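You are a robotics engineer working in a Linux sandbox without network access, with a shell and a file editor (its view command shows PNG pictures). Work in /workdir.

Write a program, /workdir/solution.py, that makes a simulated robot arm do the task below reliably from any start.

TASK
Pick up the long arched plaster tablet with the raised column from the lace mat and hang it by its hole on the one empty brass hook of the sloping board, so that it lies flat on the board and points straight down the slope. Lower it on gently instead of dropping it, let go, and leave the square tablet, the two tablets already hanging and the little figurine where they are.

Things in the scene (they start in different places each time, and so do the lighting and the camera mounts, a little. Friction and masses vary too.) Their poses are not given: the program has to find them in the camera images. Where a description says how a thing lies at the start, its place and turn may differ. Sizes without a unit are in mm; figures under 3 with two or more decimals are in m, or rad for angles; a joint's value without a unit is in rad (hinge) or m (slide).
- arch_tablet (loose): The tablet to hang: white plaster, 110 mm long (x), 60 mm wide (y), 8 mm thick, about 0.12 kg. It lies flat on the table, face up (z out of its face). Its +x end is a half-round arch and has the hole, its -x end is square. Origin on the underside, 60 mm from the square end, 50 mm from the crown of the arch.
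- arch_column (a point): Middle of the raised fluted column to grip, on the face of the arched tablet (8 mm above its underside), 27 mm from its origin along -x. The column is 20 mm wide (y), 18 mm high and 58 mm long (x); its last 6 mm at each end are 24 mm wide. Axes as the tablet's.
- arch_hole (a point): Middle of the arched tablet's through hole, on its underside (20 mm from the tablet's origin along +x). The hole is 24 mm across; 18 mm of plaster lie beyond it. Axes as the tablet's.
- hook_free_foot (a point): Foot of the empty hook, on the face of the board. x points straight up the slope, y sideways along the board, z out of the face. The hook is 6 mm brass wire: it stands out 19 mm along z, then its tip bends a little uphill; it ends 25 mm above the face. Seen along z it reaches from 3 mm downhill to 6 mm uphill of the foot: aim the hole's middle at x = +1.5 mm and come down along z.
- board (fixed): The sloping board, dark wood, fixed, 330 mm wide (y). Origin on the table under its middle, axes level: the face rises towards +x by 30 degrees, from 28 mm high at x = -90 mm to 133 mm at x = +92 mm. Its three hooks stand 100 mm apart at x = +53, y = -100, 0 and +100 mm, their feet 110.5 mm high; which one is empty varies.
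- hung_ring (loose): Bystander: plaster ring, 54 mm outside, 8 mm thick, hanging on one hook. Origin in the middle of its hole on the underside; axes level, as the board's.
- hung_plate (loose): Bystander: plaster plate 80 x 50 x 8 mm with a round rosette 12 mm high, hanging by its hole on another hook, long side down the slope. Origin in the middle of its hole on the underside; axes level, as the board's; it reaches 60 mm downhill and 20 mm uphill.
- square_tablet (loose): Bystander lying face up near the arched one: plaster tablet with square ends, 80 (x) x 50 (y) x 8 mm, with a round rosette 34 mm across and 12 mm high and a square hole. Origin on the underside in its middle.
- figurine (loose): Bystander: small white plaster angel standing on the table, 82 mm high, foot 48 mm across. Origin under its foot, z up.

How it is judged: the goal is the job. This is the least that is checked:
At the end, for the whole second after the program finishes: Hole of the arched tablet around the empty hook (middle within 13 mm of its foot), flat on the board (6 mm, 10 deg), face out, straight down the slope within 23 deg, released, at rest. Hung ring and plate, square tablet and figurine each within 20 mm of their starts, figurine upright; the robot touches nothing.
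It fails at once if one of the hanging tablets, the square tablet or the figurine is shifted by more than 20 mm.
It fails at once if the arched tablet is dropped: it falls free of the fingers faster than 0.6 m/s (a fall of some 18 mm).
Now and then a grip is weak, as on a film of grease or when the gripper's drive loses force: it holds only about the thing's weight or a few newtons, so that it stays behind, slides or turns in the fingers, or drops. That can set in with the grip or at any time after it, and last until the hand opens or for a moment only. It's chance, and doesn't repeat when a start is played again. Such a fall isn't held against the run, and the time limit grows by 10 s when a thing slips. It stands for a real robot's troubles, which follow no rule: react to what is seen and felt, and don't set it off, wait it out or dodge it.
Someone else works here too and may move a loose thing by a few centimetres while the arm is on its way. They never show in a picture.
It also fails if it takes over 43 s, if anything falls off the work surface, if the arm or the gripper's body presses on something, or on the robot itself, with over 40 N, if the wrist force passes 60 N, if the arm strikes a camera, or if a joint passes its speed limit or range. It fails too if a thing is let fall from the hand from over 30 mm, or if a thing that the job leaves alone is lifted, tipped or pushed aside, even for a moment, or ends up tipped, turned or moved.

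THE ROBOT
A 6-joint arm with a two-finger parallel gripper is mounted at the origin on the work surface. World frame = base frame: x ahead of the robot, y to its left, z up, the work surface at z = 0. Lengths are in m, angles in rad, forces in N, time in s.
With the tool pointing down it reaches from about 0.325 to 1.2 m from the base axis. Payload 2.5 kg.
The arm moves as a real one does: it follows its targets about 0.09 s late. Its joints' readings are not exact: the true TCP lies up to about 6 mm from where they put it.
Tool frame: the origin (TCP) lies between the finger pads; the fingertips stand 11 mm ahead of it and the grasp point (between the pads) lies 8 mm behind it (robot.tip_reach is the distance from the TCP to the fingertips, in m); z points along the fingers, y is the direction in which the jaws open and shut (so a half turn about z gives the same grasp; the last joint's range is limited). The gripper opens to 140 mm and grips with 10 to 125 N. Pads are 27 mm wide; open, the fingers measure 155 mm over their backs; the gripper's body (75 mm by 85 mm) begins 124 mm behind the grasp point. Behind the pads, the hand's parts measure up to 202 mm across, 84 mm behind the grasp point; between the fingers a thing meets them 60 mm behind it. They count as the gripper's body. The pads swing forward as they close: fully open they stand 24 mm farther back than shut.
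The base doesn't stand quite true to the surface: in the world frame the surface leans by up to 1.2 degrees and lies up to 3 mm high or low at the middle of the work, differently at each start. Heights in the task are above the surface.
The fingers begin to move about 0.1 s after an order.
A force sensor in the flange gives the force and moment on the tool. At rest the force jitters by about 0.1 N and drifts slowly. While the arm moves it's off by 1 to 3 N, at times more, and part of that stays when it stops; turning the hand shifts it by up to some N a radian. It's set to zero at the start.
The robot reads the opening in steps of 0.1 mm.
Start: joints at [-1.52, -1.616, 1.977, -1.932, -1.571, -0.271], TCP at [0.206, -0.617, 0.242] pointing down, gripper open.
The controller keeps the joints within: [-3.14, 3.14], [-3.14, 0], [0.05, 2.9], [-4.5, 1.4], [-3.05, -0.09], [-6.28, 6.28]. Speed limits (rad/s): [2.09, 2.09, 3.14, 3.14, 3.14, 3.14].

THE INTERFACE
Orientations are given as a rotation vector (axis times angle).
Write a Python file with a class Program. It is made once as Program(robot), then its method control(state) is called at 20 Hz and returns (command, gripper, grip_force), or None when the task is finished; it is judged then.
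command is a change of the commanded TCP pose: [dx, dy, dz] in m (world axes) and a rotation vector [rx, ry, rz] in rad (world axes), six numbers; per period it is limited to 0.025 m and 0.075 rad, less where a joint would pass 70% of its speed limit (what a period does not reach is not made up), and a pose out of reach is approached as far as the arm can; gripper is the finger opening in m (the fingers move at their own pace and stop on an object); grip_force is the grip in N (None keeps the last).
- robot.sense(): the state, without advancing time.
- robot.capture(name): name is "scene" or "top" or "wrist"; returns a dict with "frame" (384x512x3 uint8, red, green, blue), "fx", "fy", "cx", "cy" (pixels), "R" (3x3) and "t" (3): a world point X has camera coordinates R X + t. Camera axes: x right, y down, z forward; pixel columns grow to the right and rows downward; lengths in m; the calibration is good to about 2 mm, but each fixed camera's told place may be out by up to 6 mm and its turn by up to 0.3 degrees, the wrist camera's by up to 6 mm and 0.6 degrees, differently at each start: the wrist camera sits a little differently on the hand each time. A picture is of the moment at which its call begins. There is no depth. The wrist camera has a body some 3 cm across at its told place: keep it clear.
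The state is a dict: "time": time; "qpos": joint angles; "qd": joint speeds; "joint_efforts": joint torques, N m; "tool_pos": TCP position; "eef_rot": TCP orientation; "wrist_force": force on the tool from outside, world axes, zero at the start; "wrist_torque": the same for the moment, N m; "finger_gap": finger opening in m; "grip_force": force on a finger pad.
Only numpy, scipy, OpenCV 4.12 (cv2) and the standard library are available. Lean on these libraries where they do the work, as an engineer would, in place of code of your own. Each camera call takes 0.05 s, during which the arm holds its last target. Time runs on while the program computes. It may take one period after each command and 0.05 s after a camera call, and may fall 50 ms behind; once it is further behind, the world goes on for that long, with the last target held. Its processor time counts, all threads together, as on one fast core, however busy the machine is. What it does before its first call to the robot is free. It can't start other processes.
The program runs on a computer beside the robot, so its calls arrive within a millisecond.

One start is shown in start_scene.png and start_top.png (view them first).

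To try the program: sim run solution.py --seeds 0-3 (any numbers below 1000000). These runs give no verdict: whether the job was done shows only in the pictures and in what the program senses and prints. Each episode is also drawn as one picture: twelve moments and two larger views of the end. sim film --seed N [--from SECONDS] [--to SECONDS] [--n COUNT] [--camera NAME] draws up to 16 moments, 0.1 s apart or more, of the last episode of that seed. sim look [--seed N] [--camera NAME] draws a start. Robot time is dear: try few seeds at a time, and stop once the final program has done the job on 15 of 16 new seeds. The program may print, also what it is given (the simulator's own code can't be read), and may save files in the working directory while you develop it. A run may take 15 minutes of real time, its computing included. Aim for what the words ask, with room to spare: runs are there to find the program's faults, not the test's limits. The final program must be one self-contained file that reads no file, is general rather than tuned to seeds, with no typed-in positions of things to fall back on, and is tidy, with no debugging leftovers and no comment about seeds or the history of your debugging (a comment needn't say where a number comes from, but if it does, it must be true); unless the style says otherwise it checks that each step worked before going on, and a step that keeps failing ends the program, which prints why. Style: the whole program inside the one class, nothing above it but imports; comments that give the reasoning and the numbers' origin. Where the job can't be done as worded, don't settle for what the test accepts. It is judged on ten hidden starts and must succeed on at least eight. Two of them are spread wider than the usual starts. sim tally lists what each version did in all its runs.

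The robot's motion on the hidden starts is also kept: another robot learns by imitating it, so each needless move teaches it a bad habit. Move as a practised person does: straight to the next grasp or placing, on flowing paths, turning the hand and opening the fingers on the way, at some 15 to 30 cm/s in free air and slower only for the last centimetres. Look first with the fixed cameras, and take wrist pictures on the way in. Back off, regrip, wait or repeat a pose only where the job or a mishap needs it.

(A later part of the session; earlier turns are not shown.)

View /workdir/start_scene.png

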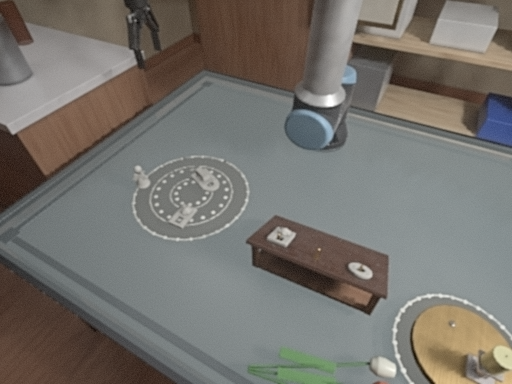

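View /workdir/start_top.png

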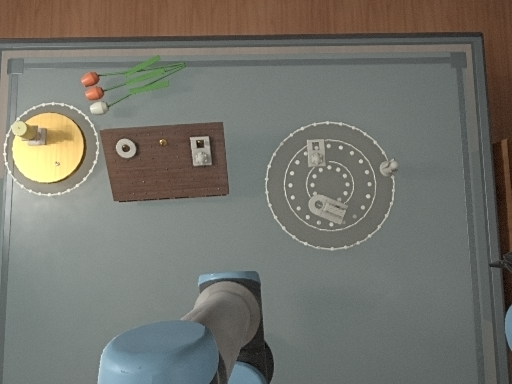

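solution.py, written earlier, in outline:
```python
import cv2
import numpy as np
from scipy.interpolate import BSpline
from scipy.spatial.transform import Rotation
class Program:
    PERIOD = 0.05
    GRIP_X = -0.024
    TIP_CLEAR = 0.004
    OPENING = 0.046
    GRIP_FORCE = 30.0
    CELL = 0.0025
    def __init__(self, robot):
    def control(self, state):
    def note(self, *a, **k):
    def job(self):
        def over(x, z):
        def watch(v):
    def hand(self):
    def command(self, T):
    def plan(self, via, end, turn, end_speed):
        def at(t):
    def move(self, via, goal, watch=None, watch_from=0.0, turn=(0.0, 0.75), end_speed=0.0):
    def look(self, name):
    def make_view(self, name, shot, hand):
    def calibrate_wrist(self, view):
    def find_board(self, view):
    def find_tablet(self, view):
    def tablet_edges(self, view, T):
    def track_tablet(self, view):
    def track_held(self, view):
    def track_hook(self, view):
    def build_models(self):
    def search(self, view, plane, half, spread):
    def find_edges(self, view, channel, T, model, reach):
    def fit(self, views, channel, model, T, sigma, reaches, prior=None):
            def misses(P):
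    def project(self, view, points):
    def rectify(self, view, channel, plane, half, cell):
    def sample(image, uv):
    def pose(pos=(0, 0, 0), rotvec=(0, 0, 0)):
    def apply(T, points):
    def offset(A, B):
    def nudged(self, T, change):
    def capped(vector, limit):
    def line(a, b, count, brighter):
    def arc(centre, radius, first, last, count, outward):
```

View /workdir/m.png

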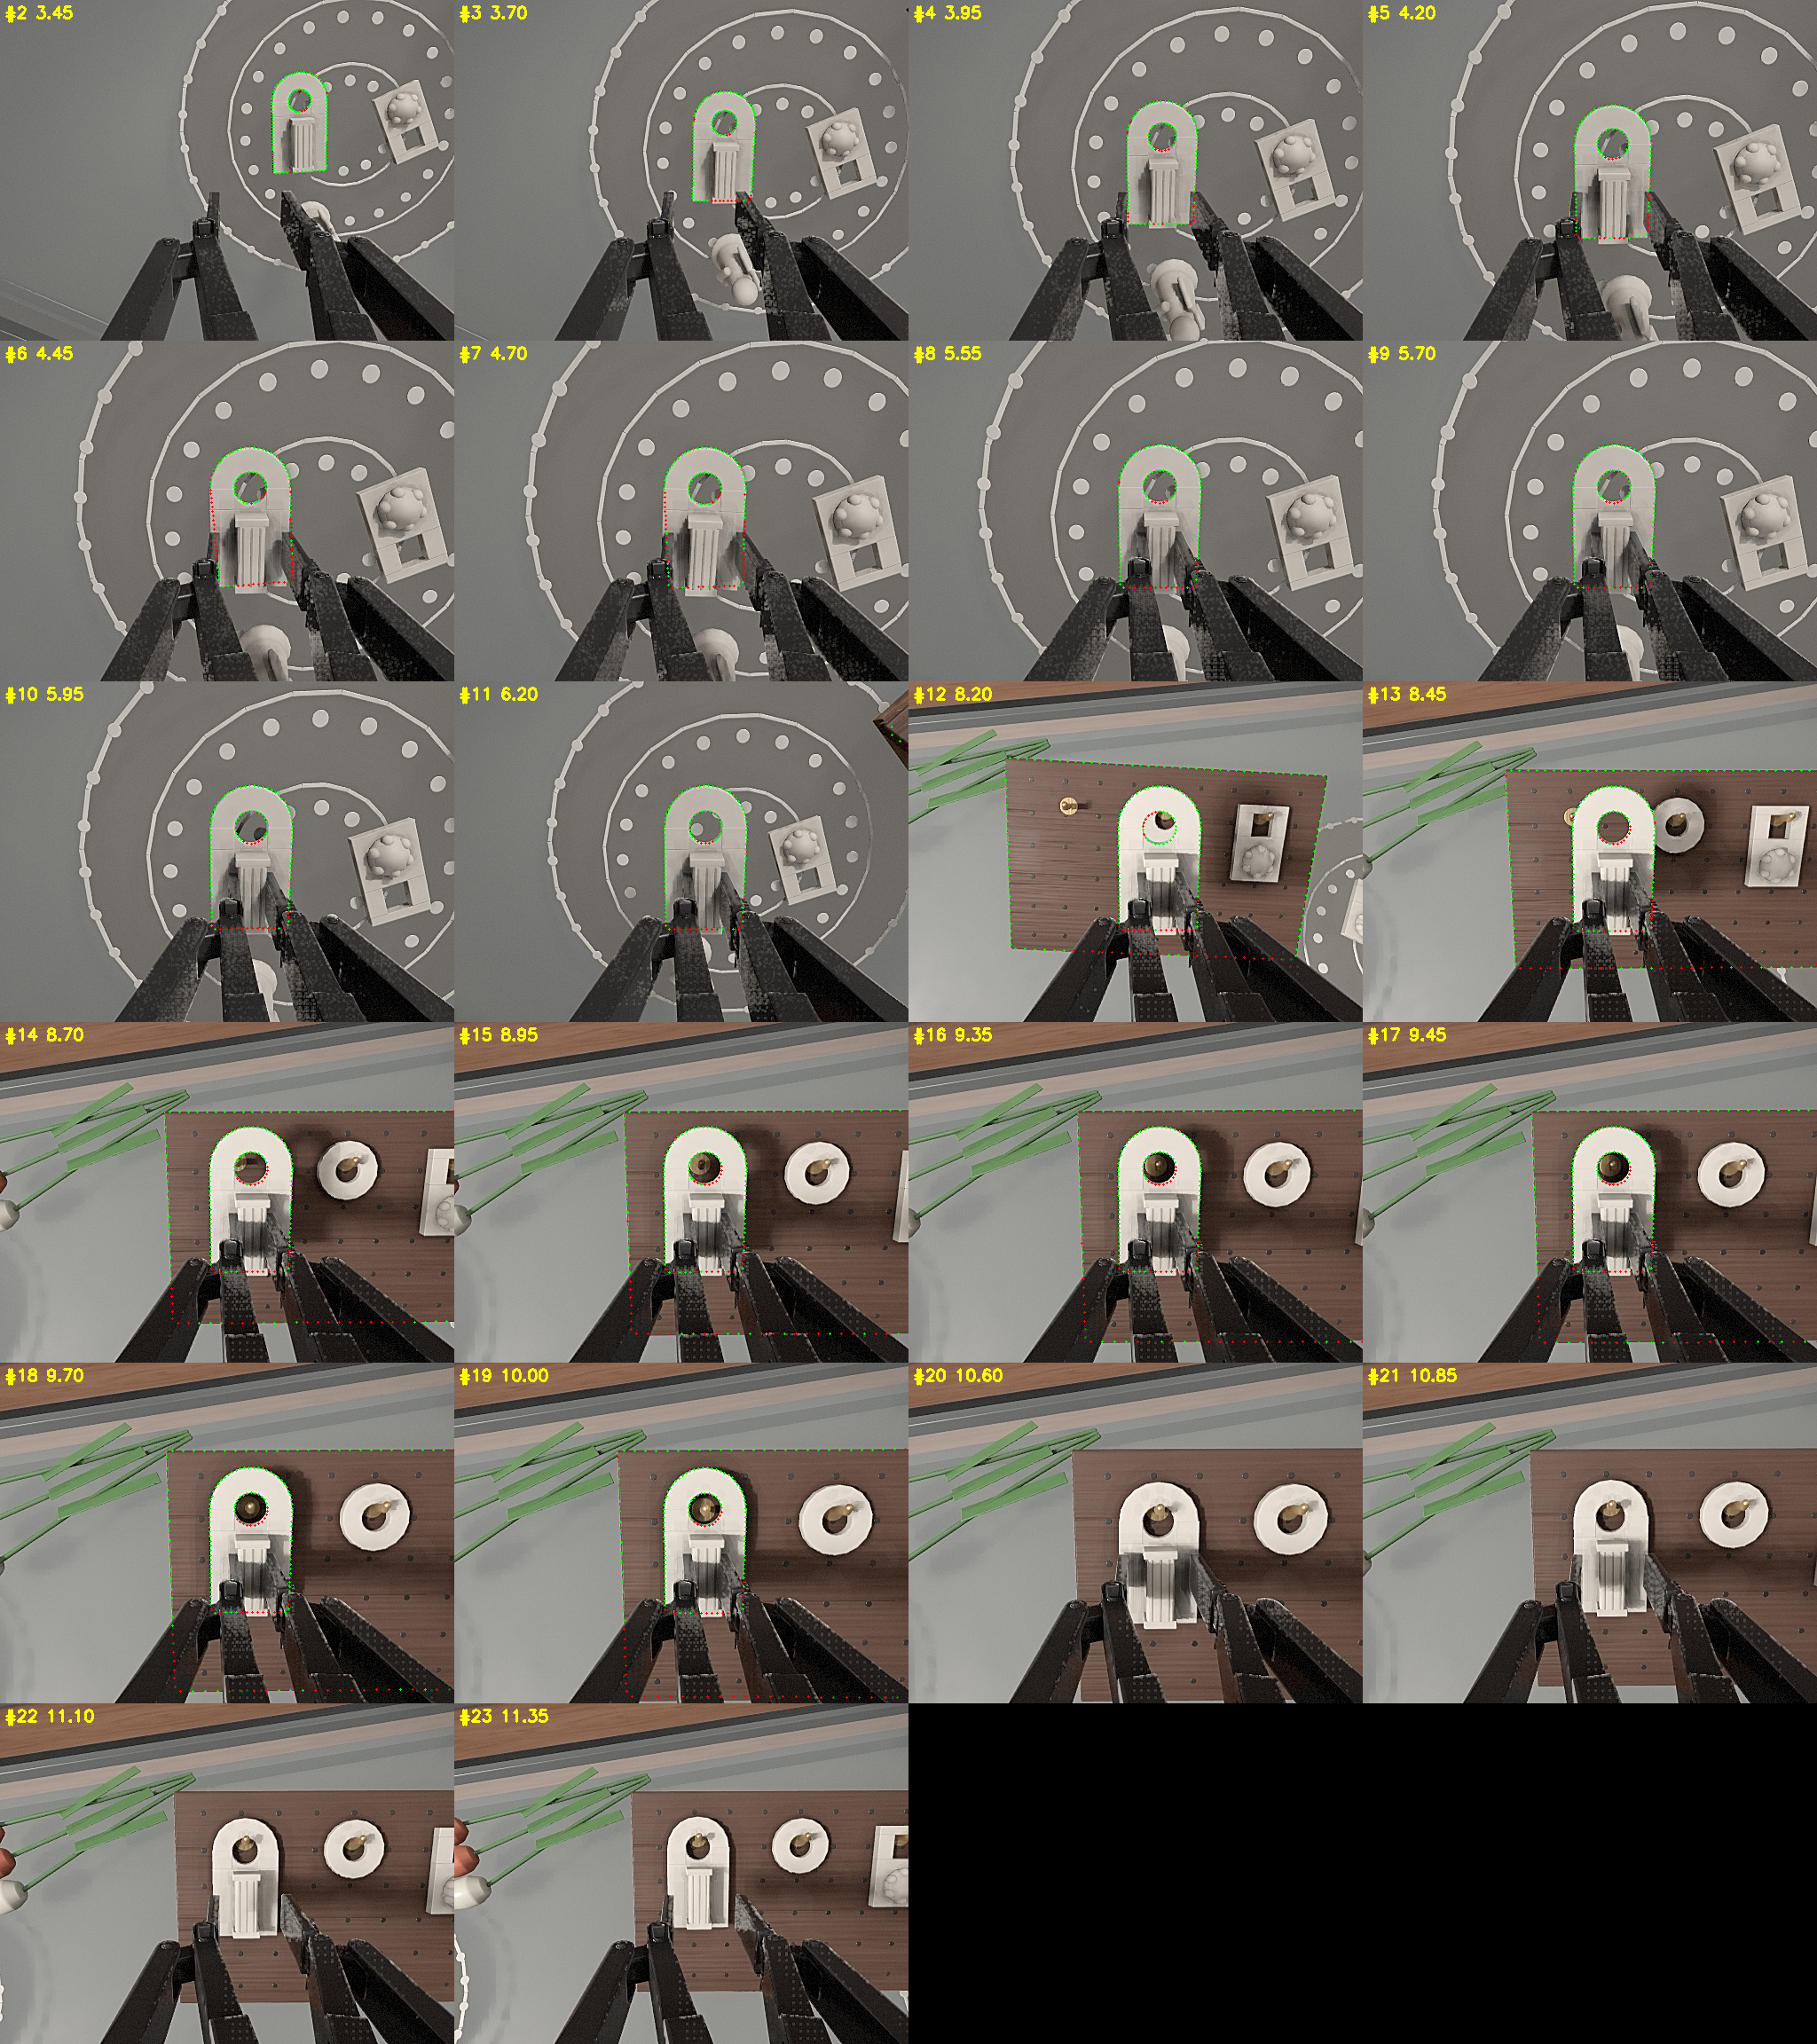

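```bash
cd /workdir; cat > t4.py <<'E'
import pickle,numpy as np,cv2
from solution import Program
class Rb: tip_reach=.011
s=Program(Rb()); L=pickle.load(open('L/001.pkl','rb'))
def mask(v,gap):
    h=gap/2; tip=.011-.024*(gap/.14)**2
    m=np.zeros((384,512),np.uint8)
    for k in (-1,1):
        for sections in (((.013,h,h+.0065,tip),(.013,h,h+.0065,tip-.066)),
                         ((.018,h,h+.02,tip-.066),(.02,.005,.035,-.13)),
                         ((.014,h+.01,h+.045,tip-.072),(.014,.04,.075,-.12))):
            p=[(a*x,k*y,z) for x,y0,y1,z in sections for a in (-1,1) for y in (y0,y1)]
            cv2.fillConvexPoly(m,cv2.convexHull(s.project(v,s.apply(v['hand'],p)).round().astype(np.int32)),1)
    return cv2.dilate(m,np.ones((7,7)))
ims=[]
for i in (0,2,12,20):
    sh=L['shots'][i]; s.mount=L['shots'][-1]['mount']; v=s.make_view('wrist',sh['shot'],sh['hand'])
    im=(255*(sh['shot']['frame'][:,:,::-1]/255)**.6).astype(np.uint8); im=np.ascontiguousarray(im)
    cv2.drawContours(im,cv2.findContours(mask(v,sh['gap']),cv2.RETR_LIST,1)[0],-1,(0,255,0),1)
    ims.append(cv2.resize(im[130:],None,fx=2,fy=2))
cv2.imwrite('m.png',np.vstack([np.hstack(ims[:2]),np.hstack(ims[2:])]))
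E
python3 t4.py
```

View /workdir/m.png

View /workdir/pics/film_14_0.png

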